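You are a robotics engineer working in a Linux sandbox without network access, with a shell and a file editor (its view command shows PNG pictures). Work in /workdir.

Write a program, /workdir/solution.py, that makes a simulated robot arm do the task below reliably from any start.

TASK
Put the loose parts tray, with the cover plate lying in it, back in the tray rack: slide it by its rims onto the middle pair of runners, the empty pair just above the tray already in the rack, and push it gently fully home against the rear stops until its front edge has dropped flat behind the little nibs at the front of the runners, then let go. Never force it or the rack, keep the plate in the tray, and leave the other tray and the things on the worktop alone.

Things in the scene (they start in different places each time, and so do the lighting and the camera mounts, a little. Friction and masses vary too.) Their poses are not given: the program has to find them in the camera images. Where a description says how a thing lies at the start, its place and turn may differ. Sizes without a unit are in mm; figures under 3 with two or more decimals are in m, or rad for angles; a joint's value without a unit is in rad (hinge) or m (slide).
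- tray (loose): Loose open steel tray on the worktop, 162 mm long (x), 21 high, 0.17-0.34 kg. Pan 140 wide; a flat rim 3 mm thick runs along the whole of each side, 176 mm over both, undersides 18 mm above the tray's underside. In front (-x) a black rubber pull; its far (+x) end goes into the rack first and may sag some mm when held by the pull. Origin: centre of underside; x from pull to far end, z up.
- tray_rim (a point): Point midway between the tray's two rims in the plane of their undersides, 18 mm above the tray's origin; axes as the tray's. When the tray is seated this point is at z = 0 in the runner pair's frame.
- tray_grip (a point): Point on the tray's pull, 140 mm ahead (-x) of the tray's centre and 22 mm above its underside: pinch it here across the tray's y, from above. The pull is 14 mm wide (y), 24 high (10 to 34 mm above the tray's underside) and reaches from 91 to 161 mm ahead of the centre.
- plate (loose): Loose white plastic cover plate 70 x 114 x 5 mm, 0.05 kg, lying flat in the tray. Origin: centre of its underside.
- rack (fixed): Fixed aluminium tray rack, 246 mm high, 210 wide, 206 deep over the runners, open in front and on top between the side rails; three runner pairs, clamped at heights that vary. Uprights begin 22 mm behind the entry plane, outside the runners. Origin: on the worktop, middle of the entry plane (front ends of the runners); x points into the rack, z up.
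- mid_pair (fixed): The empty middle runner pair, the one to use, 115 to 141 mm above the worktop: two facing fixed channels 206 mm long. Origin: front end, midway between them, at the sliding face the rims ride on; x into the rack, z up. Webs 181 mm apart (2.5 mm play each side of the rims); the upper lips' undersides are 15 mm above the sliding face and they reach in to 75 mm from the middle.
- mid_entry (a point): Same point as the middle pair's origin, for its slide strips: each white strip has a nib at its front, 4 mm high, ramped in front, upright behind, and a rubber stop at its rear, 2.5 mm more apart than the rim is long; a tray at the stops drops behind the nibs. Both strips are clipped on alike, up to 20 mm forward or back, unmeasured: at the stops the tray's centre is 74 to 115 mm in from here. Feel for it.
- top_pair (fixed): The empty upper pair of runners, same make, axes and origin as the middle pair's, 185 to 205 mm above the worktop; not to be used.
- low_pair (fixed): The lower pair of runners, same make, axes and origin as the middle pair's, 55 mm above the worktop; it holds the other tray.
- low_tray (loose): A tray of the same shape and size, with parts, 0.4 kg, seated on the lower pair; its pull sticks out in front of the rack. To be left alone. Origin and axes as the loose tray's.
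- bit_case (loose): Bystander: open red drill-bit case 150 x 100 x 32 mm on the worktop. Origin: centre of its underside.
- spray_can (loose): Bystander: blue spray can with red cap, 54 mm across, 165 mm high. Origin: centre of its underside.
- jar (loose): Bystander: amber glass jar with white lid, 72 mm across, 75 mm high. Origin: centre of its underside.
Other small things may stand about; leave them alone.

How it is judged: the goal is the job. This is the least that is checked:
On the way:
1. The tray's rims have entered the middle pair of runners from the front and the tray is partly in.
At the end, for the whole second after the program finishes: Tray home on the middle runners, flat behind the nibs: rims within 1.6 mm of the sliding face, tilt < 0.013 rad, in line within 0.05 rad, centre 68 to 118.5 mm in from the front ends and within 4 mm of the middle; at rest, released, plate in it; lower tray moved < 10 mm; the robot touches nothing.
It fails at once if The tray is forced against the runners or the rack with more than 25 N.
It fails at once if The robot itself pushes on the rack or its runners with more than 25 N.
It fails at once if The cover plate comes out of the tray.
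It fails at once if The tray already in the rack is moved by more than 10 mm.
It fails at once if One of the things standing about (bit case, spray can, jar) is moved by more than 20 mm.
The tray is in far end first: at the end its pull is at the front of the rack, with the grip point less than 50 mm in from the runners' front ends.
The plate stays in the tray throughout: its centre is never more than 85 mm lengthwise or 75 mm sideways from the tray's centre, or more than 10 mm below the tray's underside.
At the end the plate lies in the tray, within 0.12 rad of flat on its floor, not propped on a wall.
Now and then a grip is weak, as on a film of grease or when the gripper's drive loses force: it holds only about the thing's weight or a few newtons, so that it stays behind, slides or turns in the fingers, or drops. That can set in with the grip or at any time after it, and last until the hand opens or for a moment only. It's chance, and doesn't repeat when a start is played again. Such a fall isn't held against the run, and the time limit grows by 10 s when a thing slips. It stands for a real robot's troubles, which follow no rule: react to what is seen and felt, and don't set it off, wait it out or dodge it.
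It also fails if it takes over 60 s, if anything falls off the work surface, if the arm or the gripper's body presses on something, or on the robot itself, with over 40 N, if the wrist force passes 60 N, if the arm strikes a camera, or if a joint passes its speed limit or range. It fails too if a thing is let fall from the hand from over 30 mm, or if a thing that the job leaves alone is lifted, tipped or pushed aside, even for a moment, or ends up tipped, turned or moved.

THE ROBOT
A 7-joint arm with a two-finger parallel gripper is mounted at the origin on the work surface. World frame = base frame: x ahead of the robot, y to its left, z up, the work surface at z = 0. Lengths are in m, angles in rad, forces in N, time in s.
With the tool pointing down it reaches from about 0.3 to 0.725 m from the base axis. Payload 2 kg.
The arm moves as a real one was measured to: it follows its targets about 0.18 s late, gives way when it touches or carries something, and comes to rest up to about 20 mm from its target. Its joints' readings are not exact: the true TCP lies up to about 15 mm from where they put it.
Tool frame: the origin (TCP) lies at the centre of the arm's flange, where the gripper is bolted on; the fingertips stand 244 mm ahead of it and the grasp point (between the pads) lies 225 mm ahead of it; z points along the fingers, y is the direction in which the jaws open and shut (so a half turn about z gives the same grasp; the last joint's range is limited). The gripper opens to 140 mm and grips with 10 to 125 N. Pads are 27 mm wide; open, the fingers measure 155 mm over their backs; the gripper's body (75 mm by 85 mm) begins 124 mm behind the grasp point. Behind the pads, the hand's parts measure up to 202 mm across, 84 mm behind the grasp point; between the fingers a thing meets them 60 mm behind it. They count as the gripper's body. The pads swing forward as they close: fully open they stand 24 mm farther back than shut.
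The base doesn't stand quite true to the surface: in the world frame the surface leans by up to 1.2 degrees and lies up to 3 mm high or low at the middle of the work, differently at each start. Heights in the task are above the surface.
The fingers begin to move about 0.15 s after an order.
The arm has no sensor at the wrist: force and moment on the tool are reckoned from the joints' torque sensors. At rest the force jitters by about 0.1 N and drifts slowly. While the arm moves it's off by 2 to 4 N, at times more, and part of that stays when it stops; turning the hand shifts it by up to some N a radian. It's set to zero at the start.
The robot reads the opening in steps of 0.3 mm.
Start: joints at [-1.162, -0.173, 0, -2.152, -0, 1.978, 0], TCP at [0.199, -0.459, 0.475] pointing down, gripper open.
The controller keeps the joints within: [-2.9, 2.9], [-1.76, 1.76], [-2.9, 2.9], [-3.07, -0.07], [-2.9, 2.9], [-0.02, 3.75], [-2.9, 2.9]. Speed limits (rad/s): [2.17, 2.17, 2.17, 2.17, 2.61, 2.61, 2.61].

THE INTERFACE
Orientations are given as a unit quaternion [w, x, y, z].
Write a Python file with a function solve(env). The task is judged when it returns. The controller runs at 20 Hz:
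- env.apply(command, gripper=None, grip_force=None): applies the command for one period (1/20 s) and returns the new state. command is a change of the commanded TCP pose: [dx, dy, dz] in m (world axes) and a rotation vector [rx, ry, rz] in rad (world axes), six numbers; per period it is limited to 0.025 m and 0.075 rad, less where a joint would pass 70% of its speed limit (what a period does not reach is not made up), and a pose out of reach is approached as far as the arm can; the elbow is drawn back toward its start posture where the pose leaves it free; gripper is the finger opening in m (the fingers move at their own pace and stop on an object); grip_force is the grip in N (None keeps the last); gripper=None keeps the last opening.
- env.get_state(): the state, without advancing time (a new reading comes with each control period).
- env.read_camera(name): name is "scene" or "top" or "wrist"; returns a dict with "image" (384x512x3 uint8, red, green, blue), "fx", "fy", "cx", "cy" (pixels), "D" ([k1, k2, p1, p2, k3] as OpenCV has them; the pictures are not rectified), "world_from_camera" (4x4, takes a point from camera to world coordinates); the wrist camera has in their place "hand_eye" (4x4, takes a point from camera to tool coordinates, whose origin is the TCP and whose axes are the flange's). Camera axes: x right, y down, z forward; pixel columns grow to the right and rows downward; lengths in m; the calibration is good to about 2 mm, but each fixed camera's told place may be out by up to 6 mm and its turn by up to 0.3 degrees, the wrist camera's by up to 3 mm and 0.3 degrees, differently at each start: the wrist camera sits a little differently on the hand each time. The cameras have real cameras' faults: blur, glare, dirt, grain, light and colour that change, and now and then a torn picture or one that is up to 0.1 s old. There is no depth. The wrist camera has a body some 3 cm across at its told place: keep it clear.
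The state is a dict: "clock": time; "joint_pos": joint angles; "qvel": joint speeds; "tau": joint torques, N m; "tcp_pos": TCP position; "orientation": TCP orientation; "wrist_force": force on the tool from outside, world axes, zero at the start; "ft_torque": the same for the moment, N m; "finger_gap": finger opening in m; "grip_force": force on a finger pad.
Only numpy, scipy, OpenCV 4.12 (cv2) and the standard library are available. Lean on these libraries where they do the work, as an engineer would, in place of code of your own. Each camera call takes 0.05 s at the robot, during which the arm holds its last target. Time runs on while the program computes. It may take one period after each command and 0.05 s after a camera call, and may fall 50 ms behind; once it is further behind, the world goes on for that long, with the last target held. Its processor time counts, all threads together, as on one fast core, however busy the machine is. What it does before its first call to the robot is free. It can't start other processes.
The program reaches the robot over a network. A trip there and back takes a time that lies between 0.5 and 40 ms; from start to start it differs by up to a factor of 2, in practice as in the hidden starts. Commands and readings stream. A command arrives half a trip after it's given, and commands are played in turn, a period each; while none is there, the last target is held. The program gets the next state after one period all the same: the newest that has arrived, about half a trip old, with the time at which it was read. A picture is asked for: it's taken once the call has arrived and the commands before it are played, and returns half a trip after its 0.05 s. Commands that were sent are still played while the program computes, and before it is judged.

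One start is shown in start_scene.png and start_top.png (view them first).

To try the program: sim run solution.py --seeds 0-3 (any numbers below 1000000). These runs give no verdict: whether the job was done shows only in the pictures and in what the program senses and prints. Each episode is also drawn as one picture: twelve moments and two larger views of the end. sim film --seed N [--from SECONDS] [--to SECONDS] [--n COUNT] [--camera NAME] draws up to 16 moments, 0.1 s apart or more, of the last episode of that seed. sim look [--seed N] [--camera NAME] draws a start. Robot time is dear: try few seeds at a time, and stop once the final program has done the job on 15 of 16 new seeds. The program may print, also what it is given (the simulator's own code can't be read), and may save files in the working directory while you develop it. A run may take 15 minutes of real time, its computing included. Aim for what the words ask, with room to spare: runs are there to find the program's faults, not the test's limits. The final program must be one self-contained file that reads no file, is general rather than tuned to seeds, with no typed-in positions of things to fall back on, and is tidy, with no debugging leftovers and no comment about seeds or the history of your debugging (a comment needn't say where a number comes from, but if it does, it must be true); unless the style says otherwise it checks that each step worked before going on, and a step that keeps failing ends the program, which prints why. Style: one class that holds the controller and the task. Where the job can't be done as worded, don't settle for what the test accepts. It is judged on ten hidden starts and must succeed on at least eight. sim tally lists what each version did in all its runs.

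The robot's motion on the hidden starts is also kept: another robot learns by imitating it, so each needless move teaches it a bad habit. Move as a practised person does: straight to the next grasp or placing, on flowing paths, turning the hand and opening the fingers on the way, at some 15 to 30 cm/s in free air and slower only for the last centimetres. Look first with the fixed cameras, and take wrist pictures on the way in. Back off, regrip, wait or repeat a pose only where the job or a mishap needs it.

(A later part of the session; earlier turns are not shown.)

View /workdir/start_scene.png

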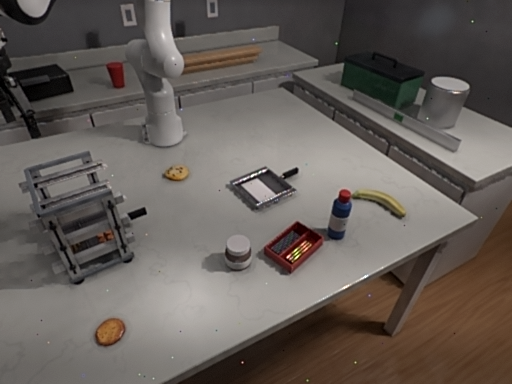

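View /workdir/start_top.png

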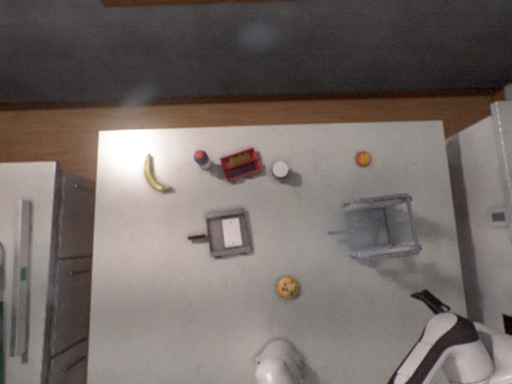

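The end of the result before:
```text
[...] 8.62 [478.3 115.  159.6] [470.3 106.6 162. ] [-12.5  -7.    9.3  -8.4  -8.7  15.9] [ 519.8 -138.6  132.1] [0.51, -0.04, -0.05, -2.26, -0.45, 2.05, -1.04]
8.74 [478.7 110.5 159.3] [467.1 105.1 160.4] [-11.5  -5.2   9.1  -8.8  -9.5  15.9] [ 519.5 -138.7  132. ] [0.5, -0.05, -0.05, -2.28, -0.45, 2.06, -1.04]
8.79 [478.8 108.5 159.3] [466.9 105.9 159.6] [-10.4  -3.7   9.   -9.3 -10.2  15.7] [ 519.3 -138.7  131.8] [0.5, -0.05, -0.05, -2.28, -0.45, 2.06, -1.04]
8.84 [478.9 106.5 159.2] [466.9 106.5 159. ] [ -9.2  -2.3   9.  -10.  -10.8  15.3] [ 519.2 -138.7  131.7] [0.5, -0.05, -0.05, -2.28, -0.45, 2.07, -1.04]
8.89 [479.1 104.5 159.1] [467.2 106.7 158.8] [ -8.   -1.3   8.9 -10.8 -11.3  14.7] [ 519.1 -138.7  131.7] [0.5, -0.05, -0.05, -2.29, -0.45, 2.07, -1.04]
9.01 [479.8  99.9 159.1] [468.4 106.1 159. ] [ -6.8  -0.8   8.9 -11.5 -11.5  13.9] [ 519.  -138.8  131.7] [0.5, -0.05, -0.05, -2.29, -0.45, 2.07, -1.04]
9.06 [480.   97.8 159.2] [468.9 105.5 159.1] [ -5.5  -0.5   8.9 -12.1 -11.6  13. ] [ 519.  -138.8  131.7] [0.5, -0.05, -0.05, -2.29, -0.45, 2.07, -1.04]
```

```bash
cd /workdir; python3 - <<'E'
import sys; sys.path.insert(0,'dev')
import ed; from ed import *
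rep('''        wanted = to_joints @ (twist_between(self.target, target) + PERIOD * error)
        wanted += PERIOD * (joint_speeds - to_joints @ J @ joint_speeds)
''','''        planned = to_joints @ twist_between(self.target, target)
        self.joint_stride = np.abs(planned).max()
        elbow_drift = joint_speeds - to_joints @ J @ joint_speeds
        wanted = planned + PERIOD * (KD[0] * to_joints @ error + elbow_drift)
''')
rep("PERIOD = 0.05\n","PERIOD = 0.05\nKD=[1]\n")
rep('''        self.speed = min(limit, self.speed + 0.6 * elapsed)
        return min(self.speed * elapsed, 0.022)
''','''        if self.speed > 0.1:
            limit = min(limit, max(0.1, 0.7 * self.stride / (self.joint_stride + 1e-6)))
        self.speed = min(limit, self.speed + 0.6 * elapsed)
        self.stride = min(self.speed * elapsed, 0.022)
        return self.stride
''')
rep('"""The distance to go in this period, at a speed that makes for `limit`."""','"""The distance to go in this period, at a speed that makes for `limit` and suits the joints."""')
rep("        self.speed = 0.0\n\n        self.poses","        self.speed = self.stride = self.joint_stride = 0.0\n\n        self.poses")
rep("+= 0.1 * FIT_NOISE","+= 0.25 * FIT_NOISE")
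rep("[0.0012, 0.002]","[0.0014, 0.0025]")
rep("        self.squeeze = 12\n","        self.gap = 0.0132\n")
rep("self.gap, self.squeeze = None, None","self.gap = None"); rep("grip_force=self.squeeze","grip_force=GRIP_FORCE"); rep("self.gap, self.squeeze = OPENING, GRIP_FORCE","self.gap = OPENING")
rep('["finger_gap"] > 0.026','["finger_gap"] > 0.04')
rep("HOME_DEPTHS[0] - 0.006","HOME_DEPTHS[0] - 0.009"); rep("HOME_DEPTHS[0] - 0.004 - reached","HOME_DEPTHS[0] - 0.005 - reached")
save()
s=open('dev/fake.py').read()
s=s.replace("r.can=np.array([.8,.3])","r.can=np.array([.8,.3,0])").replace("r.update_frames(1)","r.update_frames(1); r.choose_entry()").replace("r.close_fingers();","S.fit=lambda *a,**k:SimpleNamespace(match=0); r.close_fingers();").replace("r.looked_at=r.clock\n","r.looked_at=r.clock; return SimpleNamespace(pose=np.eye(4))\n").replace("r.far_end()[:3,3]","r.far_end()").replace(",.148,yaw",",g.uniform(.12,.26),yaw")
open('dev/fake.py','w').write(s)
E
sed -i 's/S.G\[:\]=g/S.KD[:]=g/' dev/fake2.py; python3 dev/fake2.py "[(1,),(2,),(3,),(5,)]"
```

```text
(1,) [ 5.4 -2.4  0.6  0.7  2.  22.4 33.3  1.6] [0.7 1.8 2.5]
(2,) [ 5.4 -2.1  0.6  0.7  2.  22.2 33.   1.6] [0.7 1.6 2.5]
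(3,) [ 5.4 -1.5  0.6  0.6  2.  22.  33.   1.6] [1.  1.4 2.5]
(5,) [ 5.5 -0.9  1.1  0.8  1.9 21.2 33.2  1.8] [3.5 2.  2.5]
```

```bash
cd /workdir; sed -i 's/KD\[0\] \* to_joints/2.5 * to_joints/; /^KD=/d' solution.py
t(){ echo "$2" > dev/cfg.txt; sim run dev/run.py --seeds $1 | grep -v "^1 run\|printed"; }
t 9 "{'fault':dict(when='phase==\"carry\" and r.far_end()[2]>-0.02',dur=99,gap=0.0138,force=110)}"
t 10 "{'fault':dict(when='phase==\"slide_home\" and r.far_end()[0]>0.04',dur=99,gap=0.0139,force=110)}"
t 5 "{'fault':dict(when='phase==\"carry\" and r.far_end()[2]>-0.04',dur=.3,gap=0.02,force=110)}"
```

```text
seed 9: ran (17.75 s, 0.44 s of it while the program computed)
  peaks (forces smoothed over 0.04 s; joint_speed as a share of its limit): {'wrist_N': 36.57, 'joint_speed': 0.27}
    7.3 s: the tray slipped out of the fingers
    10.2 s: the hand did not get to the pull
    12.0 s: the hand did not get to the pull
    14.8 s: something was touched on the way
    16.2 s: something was touched on the way
    stopped: too many mishaps
    survey@0.0 reach_for_pull@0.4 close_fingers@6.2 carry@6.8 recover@7.3 open_fingers@7.3 find_tray_again@7.7 reach_for_pull@7.7 recover@10.2 open_fingers@10.2 find_tray_again@10.3 reach_for_pull@10.3 recover@12.0 open_fingers@12.0 find_tray_again@12.1 reach_for_pull@12.2 close_fingers@13.6 carry@14.2 recover@14.8 set_down@14.8 open_fingers@15.2 find_tray_again@15.5 reach_for_pull@15.6 recover@16.2 open_fingers@16.2 find_tray_again@16.3 end@16.4
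    lean 36.0 entry -0.045 0 0.0 can [-0.092  0.152  0.   ] slides [0.128  0.205  0.0945] {'rack': 5, 'tray': 1}
    log 10 486295
seed 9 drawn, picture: /workdir/pics/film_24_9.png
seed 10: ran (17.11 s, 0.21 s of it while the program computed)
  peaks (forces smoothed over 0.04 s; joint_speed as a share of its limit): {'wrist_N': 6.89, 'joint_speed': 0.29}
    11.96 FAULT {'when': 'phase=="slide_home" and r.far_end()[0]>0.04', 'dur': 99, 'gap': 0.0139, 'force': 110}
    tray home: centre 80.1 mm in and 0.2 mm aside, pull -3.7 mm above its seated height
    survey@0.0 reach_for_pull@0.4 close_fingers@6.7 carry@7.2 enter@9.9 slide_home@11.5 let_down@13.9 open_fingers@14.6 check_home@14.8 end@15.8
    lean 28.0 entry -0.045 0 0.0 can [-0.56   0.076  0.   ] slides [0.137  0.2022 0.094 ] {'rack': 14, 'tray': 3}
    log 11 513021
seed 10 drawn, picture: /workdir/pics/film_25_10.png
seed 5: ran (11.93 s, 0.26 s of it while the program computed)
  peaks (forces smoothed over 0.04 s; joint_speed as a share of its limit): {'wrist_N': 27.6, 'joint_speed': 0.27}
    6.4 s: something was touched on the way
    7.3 s: something was touched on the way
    8.2 s: something was touched on the way
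    9.4 s: something was touched on the way
    10.5 s: something was touched on the way
    stopped: too many mishaps
    survey@0.0 reach_for_pull@0.5 recover@6.4 open_fingers@6.4 find_tray_again@6.4 reach_for_pull@6.5 recover@7.3 open_fingers@7.3 find_tray_again@7.3 reach_for_pull@7.4 recover@8.2 open_fingers@8.2 find_tray_again@8.2 reach_for_pull@8.3 recover@9.4 open_fingers@9.4 find_tray_again@9.5 reach_for_pull@9.6 recover@10.5 open_fingers@10.5 find_tray_again@10.5 end@10.6
    lean 36.0 entry -0.045 0 0.0 can [-0.461  0.223  0.   ] slides [0.132  0.203  0.0943] {'rack': 6, 'tray': 1}
    log 12 468960
seed 5 drawn, picture: /workdir/pics/film_26_5.png
```

```bash
cd /workdir; python3 dev/show.py 10 4.5 13 | grep -v "rack m"; cp pics/o2.png pics/o3.png; cp pics/o.png pics/o4.png; python3 dev/show.py 12 4.5 9 | grep -v "rack m"
```

View /workdir/pics/o3.png

View /workdir/pics/o2.png

View /workdir/pics/o4.png

```text
5.33 reach_for_pull tray m=0.28 s= 11.7 cpu=20 [  9.9  -2.8 -15.   -8.1  -2.7  58.1] 
5.66 reach_for_pull tray m=0.33 s= 16.4 cpu=16 [ 11.3   0.4 -10.6   4.5   2.4  33.1] 
5.99 reach_for_pull tray m=0.33 s=  5.6 cpu=15 [ 0.9  1.8 -9.3  2.5 -2.  11.2] 
6.78 close_fingers  tray m=0.29 s=  4.7 cpu=12 [-0.3  5.3 -1.2  1.9  7.  12.6] 
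7.11 carry          tray m=0.17 s= -1.0 cpu= 7 [-0.4 -0.2 -1.3  1.7  3.5 -1.5] 
7.11 carry          tray m=0.28 s=  2.9 cpu=20 [ 0.1 -1.6 -2.4  3.2  5.6 -6.2] 
7.74 find_tray_again tray m=0.12 s= -1.0 cpu=27 [ 9.4 -8.6 -2.9 -0.7 -3.1  1.3] 
7.74 find_tray_again tray m=0.49 s= -1.0 cpu=20 [ -8.4 -20.6  -6.2   2.2  -2.2  -1.1] 
7.74 find_tray_again tray m=0.13 s= -1.0 cpu=16 [  0.   -8.5  -2.   -0.9   7.6 -62.3] 
7.74 find_tray_again tray m=0.18 s= -1.0 cpu=32 [  5.2 -20.5  -5.9   0.2  -7.1   1.9] 
7.74 find_tray_again tray m=0.16 s= -1.0 cpu=32 [ -2.2 -10.2   0.7   1.3 -18.3 -96.9] 
7.74 find_tray_again tray m=0.49 s= -1.0 cpu=24 [ 21.1 -20.6  -5.8   2.2  -6.2  -1. ] 
7.74 find_tray_again tray m=0.38 s= -1.0 cpu=24 [-12.9  -6.7  -3.7  -0.    4.8  -2.3] 
8.07 reach_for_pull tray m=0.48 s=  0.2 cpu=12 [-0.8 -0.5  1.9  2.3  0.5  0.5] 
8.41 reach_for_pull tray m=0.26 s=  2.9 cpu=11 [ -0.8   0.6   4.3  -1.5 -12.8  -1.1] 
10.34 find_tray_again tray m=0.33 s= -1.0 cpu=34 [ 7.2 -0.   0.2  1.6 11.3 17.5] 
10.34 find_tray_again tray m=0.28 s= -1.0 cpu=36 [ -8.4   1.8   1.8 -12.6 -37.6   9.5] 
10.34 find_tray_again tray m=0.17 s= -1.0 cpu=36 [ -2.1  13.4   3.  -12.3  -9.8   8.8] 
10.34 find_tray_again tray m=0.33 s= -1.0 cpu=36 [-22.7  -0.1  -4.6   3.6   1.8  17.7] 
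10.34 find_tray_again tray m=0.12 s= -1.0 cpu=28 [  8.3   8.    1.4  -3.1  19.5 -38.6] 
10.34 find_tray_again tray m=0.28 s= -1.0 cpu=32 [ 32.9  -0.3  -3.5  -2.6 -33.1   5.7] 
10.34 find_tray_again tray m=0.14 s= -1.0 cpu=32 [13.1 11.  -2.   0.9 30.6 13.9] 
12.18 find_tray_again tray m=0.36 s= -1.0 cpu=32 [-1.6 -1.   1.3  2.9  6.7  3.8] 
12.18 find_tray_again tray m=0.36 s= -1.0 cpu=32 [-1.5 -0.9 -3.6  5.2  5.7  2.5] 
12.18 find_tray_again tray m=0.18 s= -1.0 cpu=36 [ -8.4  14.3   1.6  -6.3 -14.2  -4.4] 
12.18 find_tray_again tray m=0.36 s= -1.0 cpu=36 [-31.6  -0.9  -3.4   6.    7.    3.7] 
12.18 find_tray_again tray m=0.12 s= -1.0 cpu=24 [  4.    9.4  -1.1  -2.3  18.4 -43. ] 
12.18 find_tray_again tray m=0.32 s= -1.0 cpu=32 [ 15.8   0.3   0.1   5.7 -96.7   4. ] 
12.18 find_tray_again tray m=0.14 s= -1.0 cpu=32 [ 6.9 11.6 -1.2  0.4 14.4 -0.9] 
14.16 close_fingers  tray m=0.33 s=  3.4 cpu=19 [ 1.7  3.6  0.3 -3.3 -0.7 16.1] 
14.49 carry          tray m=0.33 s=  0.1 cpu= 8 [ 0.2  0.1 -0.2  1.3 -1.8  0. ] 
15.62 find_tray_again tray m=0.49 s= -1.0 cpu=32 [-21.3  -9.7  13.2  -0.1  -5.8 -13.2] 
15.62 find_tray_again tray m=0.49 s= -1.0 cpu=37 [-21.3  -9.7  11.4   1.8 -11.1 -13.3] 
15.62 find_tray_again tray m=0.17 s= -1.0 cpu=32 [ -7.2 -10.5  -0.7   2.6 -14.  -12.1] 
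15.62 find_tray_again tray m=0.25 s= -1.0 cpu=32 [-17.5  -0.3 -15.8  -3.  -23.4 -18.6] 
15.62 find_tray_again tray m=0.14 s= -1.0 cpu=28 [  5.  -12.2   0.2   5.1  -3.3 -16.6] 
15.62 find_tray_again tray m=0.49 s= -1.0 cpu=32 [  8.7  -9.8  11.4   1.7 -10.9 -13.4] 
15.62 find_tray_again tray m=0.15 s= -1.0 cpu=40 [  8.1 -10.2  -4.8  -2.3   4.8 -14.6] 
16.37 find_tray_again tray m=0.50 s= -1.0 cpu=37 [-0.2  1.1  0.3 -1.8  2.8 -1.8] 
16.37 find_tray_again tray m=0.50 s= -1.0 cpu=34 [ 0.2  1.2 11.5  0.2 -9.3 -1.9] 
16.37 find_tray_again tray m=0.20 s= -1.0 cpu=28 [  7.   -8.1  -0.5  -4.2  35.9 -92.8] 
16.37 find_tray_again tray m=0.35 s= -1.0 cpu=36 [ -6.3 -14.9  -6.6  -2.9  -8.8  -6.8] 
16.37 find_tray_again tray m=0.18 s= -1.0 cpu=32 [-15.5  -0.3   3.   -8.2   7.1  -7.4] 
16.37 find_tray_again tray m=0.31 s= -1.0 cpu=24 [ -4.  -14.7  -6.8   7.   -9.   -7.6] 
16.37 find_tray_again tray m=0.28 s= -1.0 cpu=20 [-8.7 -1.6 -5.2 -0.9  4.5 -4.3] 
5.36 reach_for_pull tray m=0.40 s= 19.5 cpu=20 [ 17.5 -20.2 -18.5  -2.8  -0.9   2.3] 
5.69 reach_for_pull tray m=0.28 s=  6.1 cpu=24 [  1.6   1.   -1.7   3.8 -20.2  -4.7] 
6.03 reach_for_pull tray m=0.24 s= -1.0 cpu=16 [ 3.1  0.7  0.5  4.4 -5.1 -1.8] 
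6.51 find_tray_again tray m=0.30 s= -1.0 cpu=40 [ -8.7   4.8   7.6  10.3 -52.1  16.3] 
6.84 reach_for_pull tray m=0.32 s=  0.3 cpu=20 [-0.6 -0.7 -0.1  4.8  0.8  2.9] 
7.42 find_tray_again tray m=0.32 s= -1.0 cpu=36 [  3.1   1.6  -3.5   1.7 -22.8   3.6] 
7.76 reach_for_pull tray m=0.32 s=  0.5 cpu=15 [-1.5 -1.1  0.5 -2.8  1.2 -4. ] 
8.29 find_tray_again tray m=0.33 s= -1.0 cpu=40 [-0.2 -0.2  2.1  2.9 14.   5.8] 
8.62 reach_for_pull tray m=0.32 s=  0.4 cpu=27 [-0.4  0.2 -1.3  2.3 -5.3  1.7] 
9.56 find_tray_again tray m=0.30 s= -1.0 cpu=32 [  4.8  -5.2  -4.6  -6.4 -14.5  -9.5] 
9.89 reach_for_pull tray m=0.30 s=  0.3 cpu=16 [ 0.5 -0.8 -1.  -2.1 -1.2 -2.9] 
10.62 find_tray_again tray m=0.30 s= -1.0 cpu=32 [ 0.5 -0.5  0.  -7.2  3.  -7.2]
```

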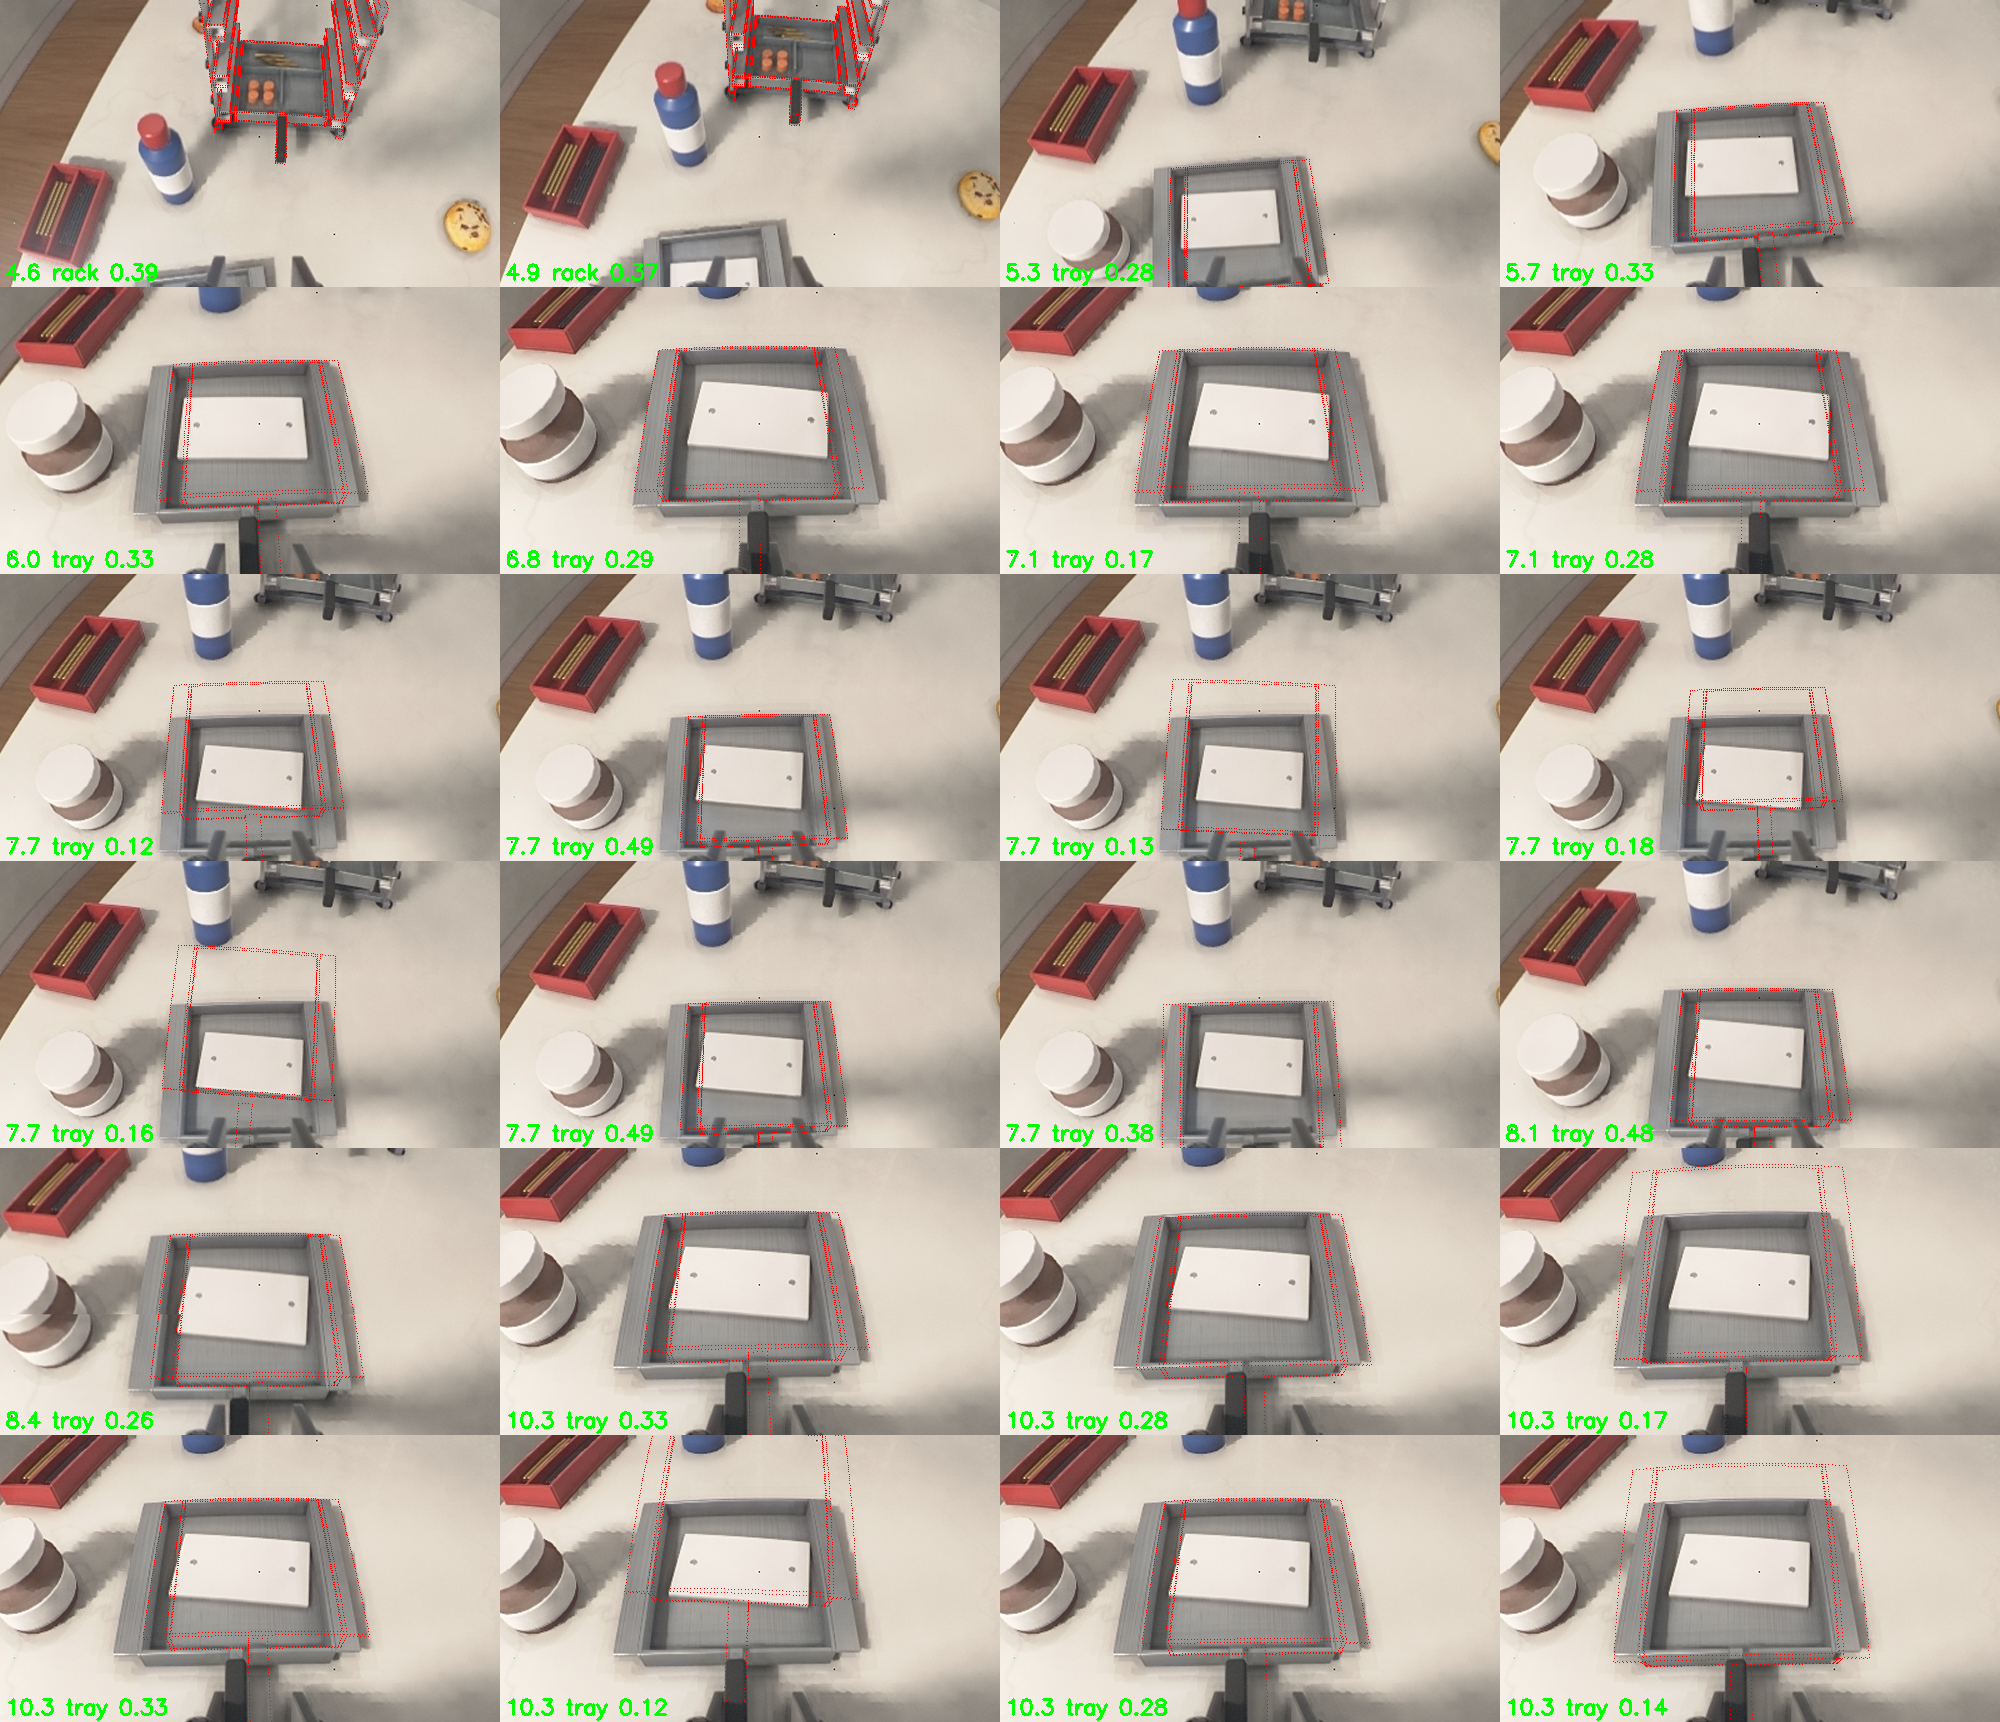

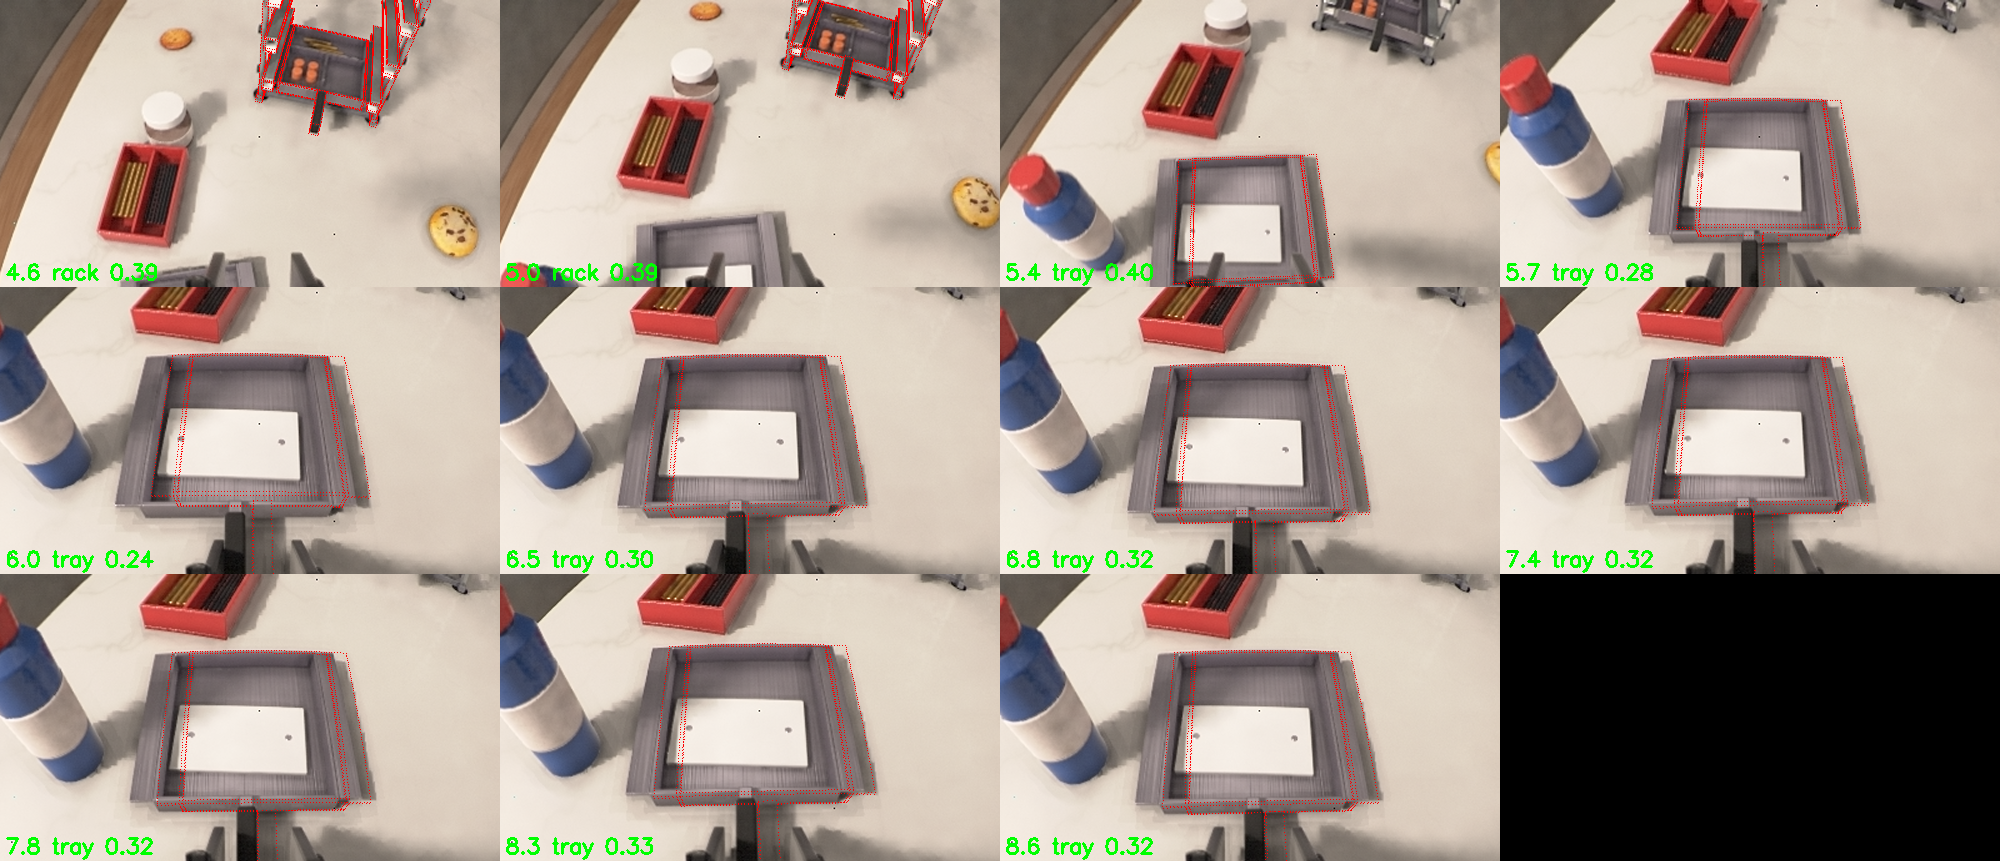

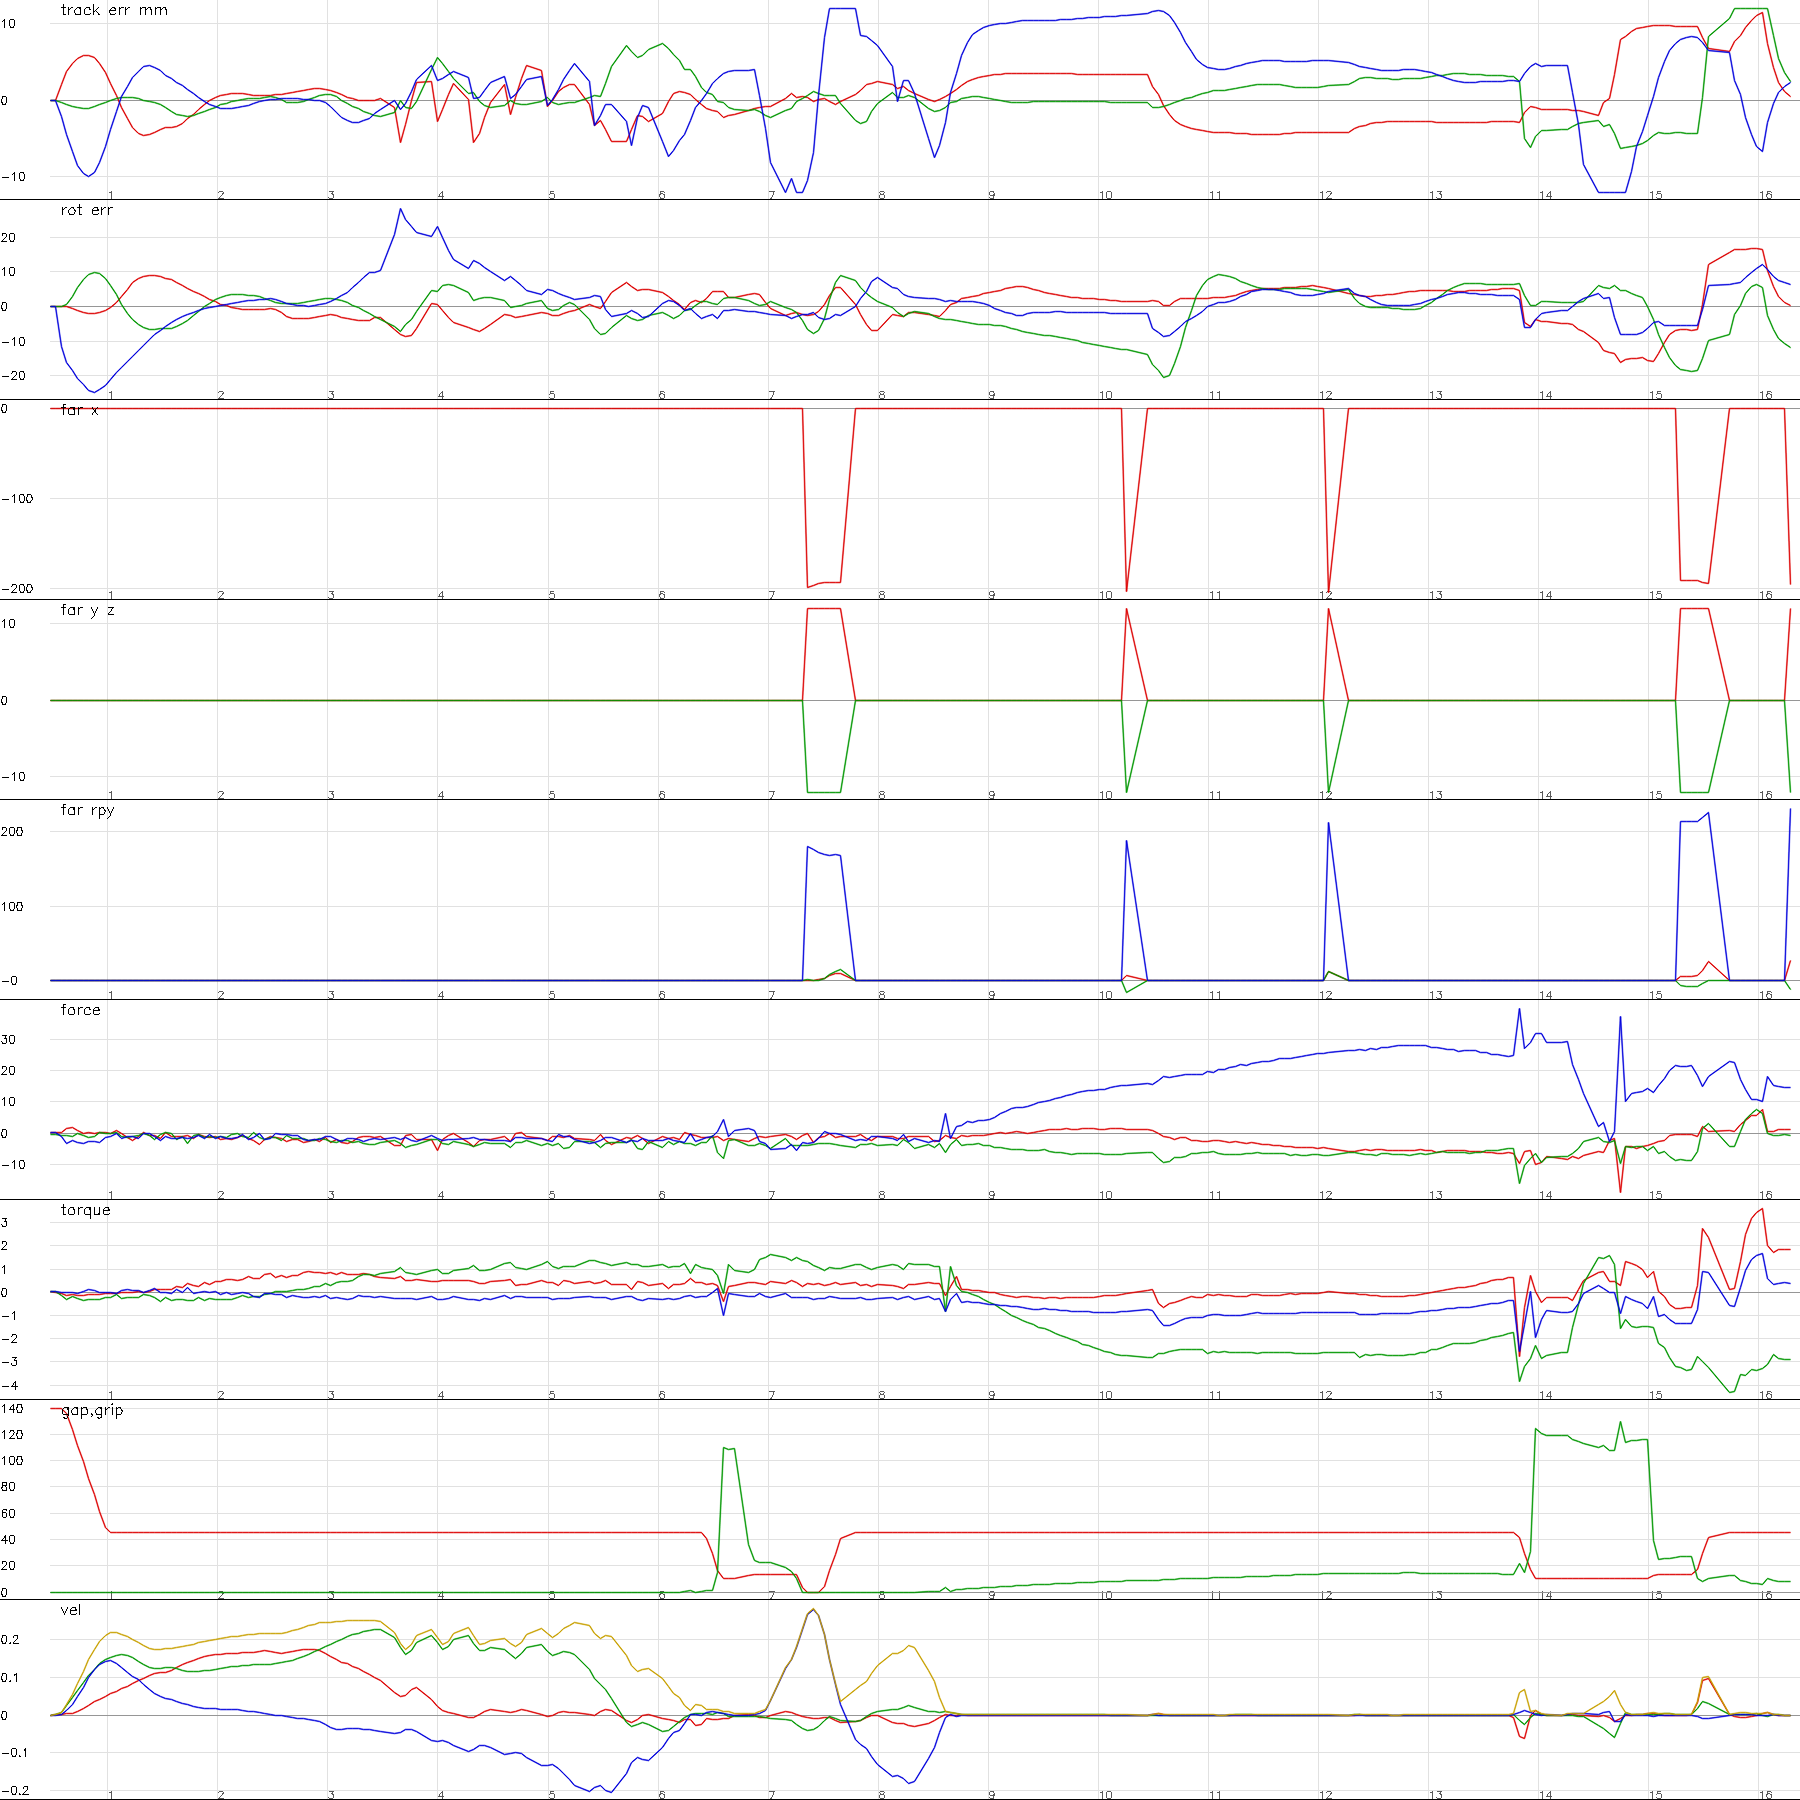

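```bash
cd /workdir; python3 - <<'E'
import sys; sys.path.insert(0,'dev')
import ed; from ed import *
between("def build_model(boxes, step):","def grid_of(",'''def build_model(boxes, step, hollows=()):
    """Cut the edges of a union of boxes, and the corners of hollows in it, into pieces about `step` long."""
    table = np.array([*boxes, *hollows], float)
    bounds, parts = table[:, :6].reshape(-1, 3, 2) / 1000, table[:, 6].astype(int)
    model = SimpleNamespace(bounds=bounds[:len(boxes)], box_part=parts[:len(boxes)],
                            slides=SLIDE_RANGES.mean(1), trusted=np.array([1, 0, 0, 1]))
    body, shifts, pieces = solid(model), part_shifts(model.slides), {}
    for index, axis, i, j in itertools.product(range(len(table)), range(3), (0, 1), (0, 1)):
        box, part, hollow = bounds[index], parts[index], index >= len(boxes)
        length = box[axis, 1] - box[axis, 0]
        a, b = (k for k in range(3) if k != axis)
        faces = np.zeros((2, 3))
        faces[0, a], faces[1, b] = 2 * i - 1, 2 * j - 1
        count = round(length / step)
        for n in range(count):
            p = np.zeros(3)
            p[[axis, a, b]] = box[axis, 0] + (n + 0.5) * length / count, box[a, i], box[b, j]
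            around = (p + shifts[part] + 2e-4 * np.array([[1, 1], [1, -1], [-1, 1]]) @ faces)[:, None]
            filled = ((around > body[..., 0]) & (around < body[..., 1])).all(2).any(1)
            if (filled == hollow).all():
                pieces[(*p.round(4), part)] = p, np.eye(3)[axis] * length / count, -faces if hollow else faces, part
    model.middle, model.span, model.faces, model.part = map(np.array, zip(*pieces.values()))
    model.black = model.middle[:, 0] < -0.09
    return model


''')
rep("(-81, 81, -70, 70, 0, 2)","(-81, 81, -70, 70, 0, 3)")
rep('''        self.models = {"rack": build_model(rack_boxes(), 0.022), "tray": build_model(tray_boxes(), 0.018)}
''','''        self.models = {"rack": build_model(rack_boxes(), 0.022), "tray": build_model(tray_boxes(), 0.018, [PAN])}
''')
rep("def both_sides(","PAN = (-78, 78, -67, 67, 3, 21, 0)\nW=dict(black=1.5,out=1,cont=.6,crease=.25,sat=16,wrong=.3)\n\n\ndef both_sides(")
rep("[1.5, 1.0, 0.6], 0.25)","[W['black'],W['out'],W['cont']], W['crease'])"); rep("height + 16","height + W['sat']"); rep("np.float32(0.3), np","np.float32(W['wrong']), np")
rep('''    fingers = 198 + 0.35 * np.maximum(np.abs(u - 256) - 55, 0) if "hand_eye" in view.picture else 380
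    keep = np.flatnonzero((facing > 0) & (u > 4) & (u < 507) & (v > 3) & (v < fingers))
''','''    lowest = np.interp(np.abs(u - 258), *view.free_rows)
    keep = np.flatnonzero((facing > 0) & (u > 4) & (u < 507) & (v > 3) & (v < lowest))
''')
rep('''def make_view(picture, camera_pose):
''','''def make_view(picture, camera_pose, finger_gap=None):
    """A picture made ready for fitting. In a wrist picture the fingers, at a given gap, are left out."""
    free_rows = [0], [380]  # the lowest usable row by distance from the middle column
    if finger_gap is not None:
        between = 600 * finger_gap - 6
        free_rows = [between, between + 1, 55, 256], [290, 198, 198, 268]
''')
rep("picture=picture, pose=camera_pose, floor","picture=picture, pose=camera_pose, free_rows=free_rows, floor")
rep("view = make_view(picture, self.camera_pose(joints))",'view = make_view(picture, self.camera_pose(joints), min(before["finger_gap"], self.state["finger_gap"], OPENING))')
save()
s=open('dev/show.py').read().replace("tray_boxes(), 0.018)","tray_boxes(), 0.018,[PAN])")
s=s.replace("def ov(","""def view_of(D,f):
    L=D['log']; g=np.interp(f['t'],[l['state']['clock'] for l in L],[l['state']['finger_gap'] for l in L]); p=D['pics'][f['pic']]
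    return make_view(p,f['cam'],min(g,.045) if 'hand_eye' in p else None)
def ov(""")
open('dev/show.py','w').write(s)
s=open('dev/resid.py').read().replace("make_view(D['pics'][f['pic']],f['cam'])","view_of(D,f)"); open('dev/resid.py','w').write(s)
E
python3 dev/resid.py tray 1 2 3 5 7 9 11
cat > dev/truth.py <<'E'
import sys; sys.path[:0]=['dev','.']
from show import *; import solution as S
m=MODELS['tray']; S.W.update(black=3,crease=.6,sat=10); cases=[]; ims=[]
d=variances(.008,.008,.004,.01,.01,.03)
for n in range(1,13):
    D=load(n); seen=set()
    F=[f for f in D['fits'] if f['name']=='tray' and f['phase']=='reach_for_pull'][:3]
    if not F: continue
    g=F[0]['guess']
    for f in F[::-1]:
        v=view_of(D,f); rng=np.random.default_rng(0); R=[fit(v,m,x@moved(np.eye(4),np.sqrt(np.diag(d))*rng.standard_normal(6)),d) for x in (g,f['guess'])*6]
        b=max(R,key=lambda r:r.match); g=b.pose; cases.append((n,f['t'],v,b.pose)); ims.append(ov(D,dict(f,pose=b.pose,match=b.match),1.1,(106,0,300,260)))
ims+=[ims[0]*0]*(-len(ims)%6); cv2.imwrite('pics/o2.png',np.vstack([np.hstack(ims[i:i+6]) for i in range(0,len(ims),6)])[...,::-1])
pickle.dump(cases,open('data/traycases.pkl','wb'))
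E
python3 dev/truth.py
```

View /workdir/pics/o2.png

```text
(0, 'x', 0.0, 6.7, 33.7) 256 off 0.02 sd 0.87 strength 0.70 w 1.31
(0, 'x', 0.0, 67.0, 3.0) 916 off 0.27 sd 1.10 strength 0.44 w 0.25
(0, 'x', 0.0, 67.0, 21.0) 967 off 0.13 sd 0.99 strength 0.41 w 0.25
(0, 'x', 0.0, 88.0, 21.0) 970 off -0.08 sd 0.45 strength 0.61 w 1.00
(0, 'y', -91.5, 0.0, 33.7) 55 off -0.68 sd 1.04 strength 0.54 w 1.48
(0, 'y', -81.0, 0.0, 0.0) 390 off 0.05 sd 0.66 strength 0.50 w 1.00
(0, 'y', -81.0, 0.0, 18.0) 97 off 0.33 sd 1.28 strength 0.44 w 1.00
(0, 'y', -81.0, 0.0, 21.0) 501 off 0.11 sd 1.36 strength 0.51 w 0.25
(0, 'y', -78.0, 0.0, 21.0) 409 off -0.29 sd 0.96 strength 0.58 w 0.60
(0, 'y', 78.0, 0.0, 3.0) 385 off -1.90 sd 2.20 strength 0.32 w 0.25
(0, 'y', 78.0, 0.0, 21.0) 440 off 0.79 sd 2.20 strength 0.63 w 0.25
(0, 'y', 81.0, 0.0, 21.0) 550 off 0.02 sd 1.36 strength 0.59 w 1.00
(0, 'z', -81.0, 70.0, 0.0) 95 off 0.06 sd 0.52 strength 0.49 w 0.99
(0, 'z', 78.0, 67.0, 0.0) 110 off 0.61 sd 1.23 strength 0.46 w 0.25
```

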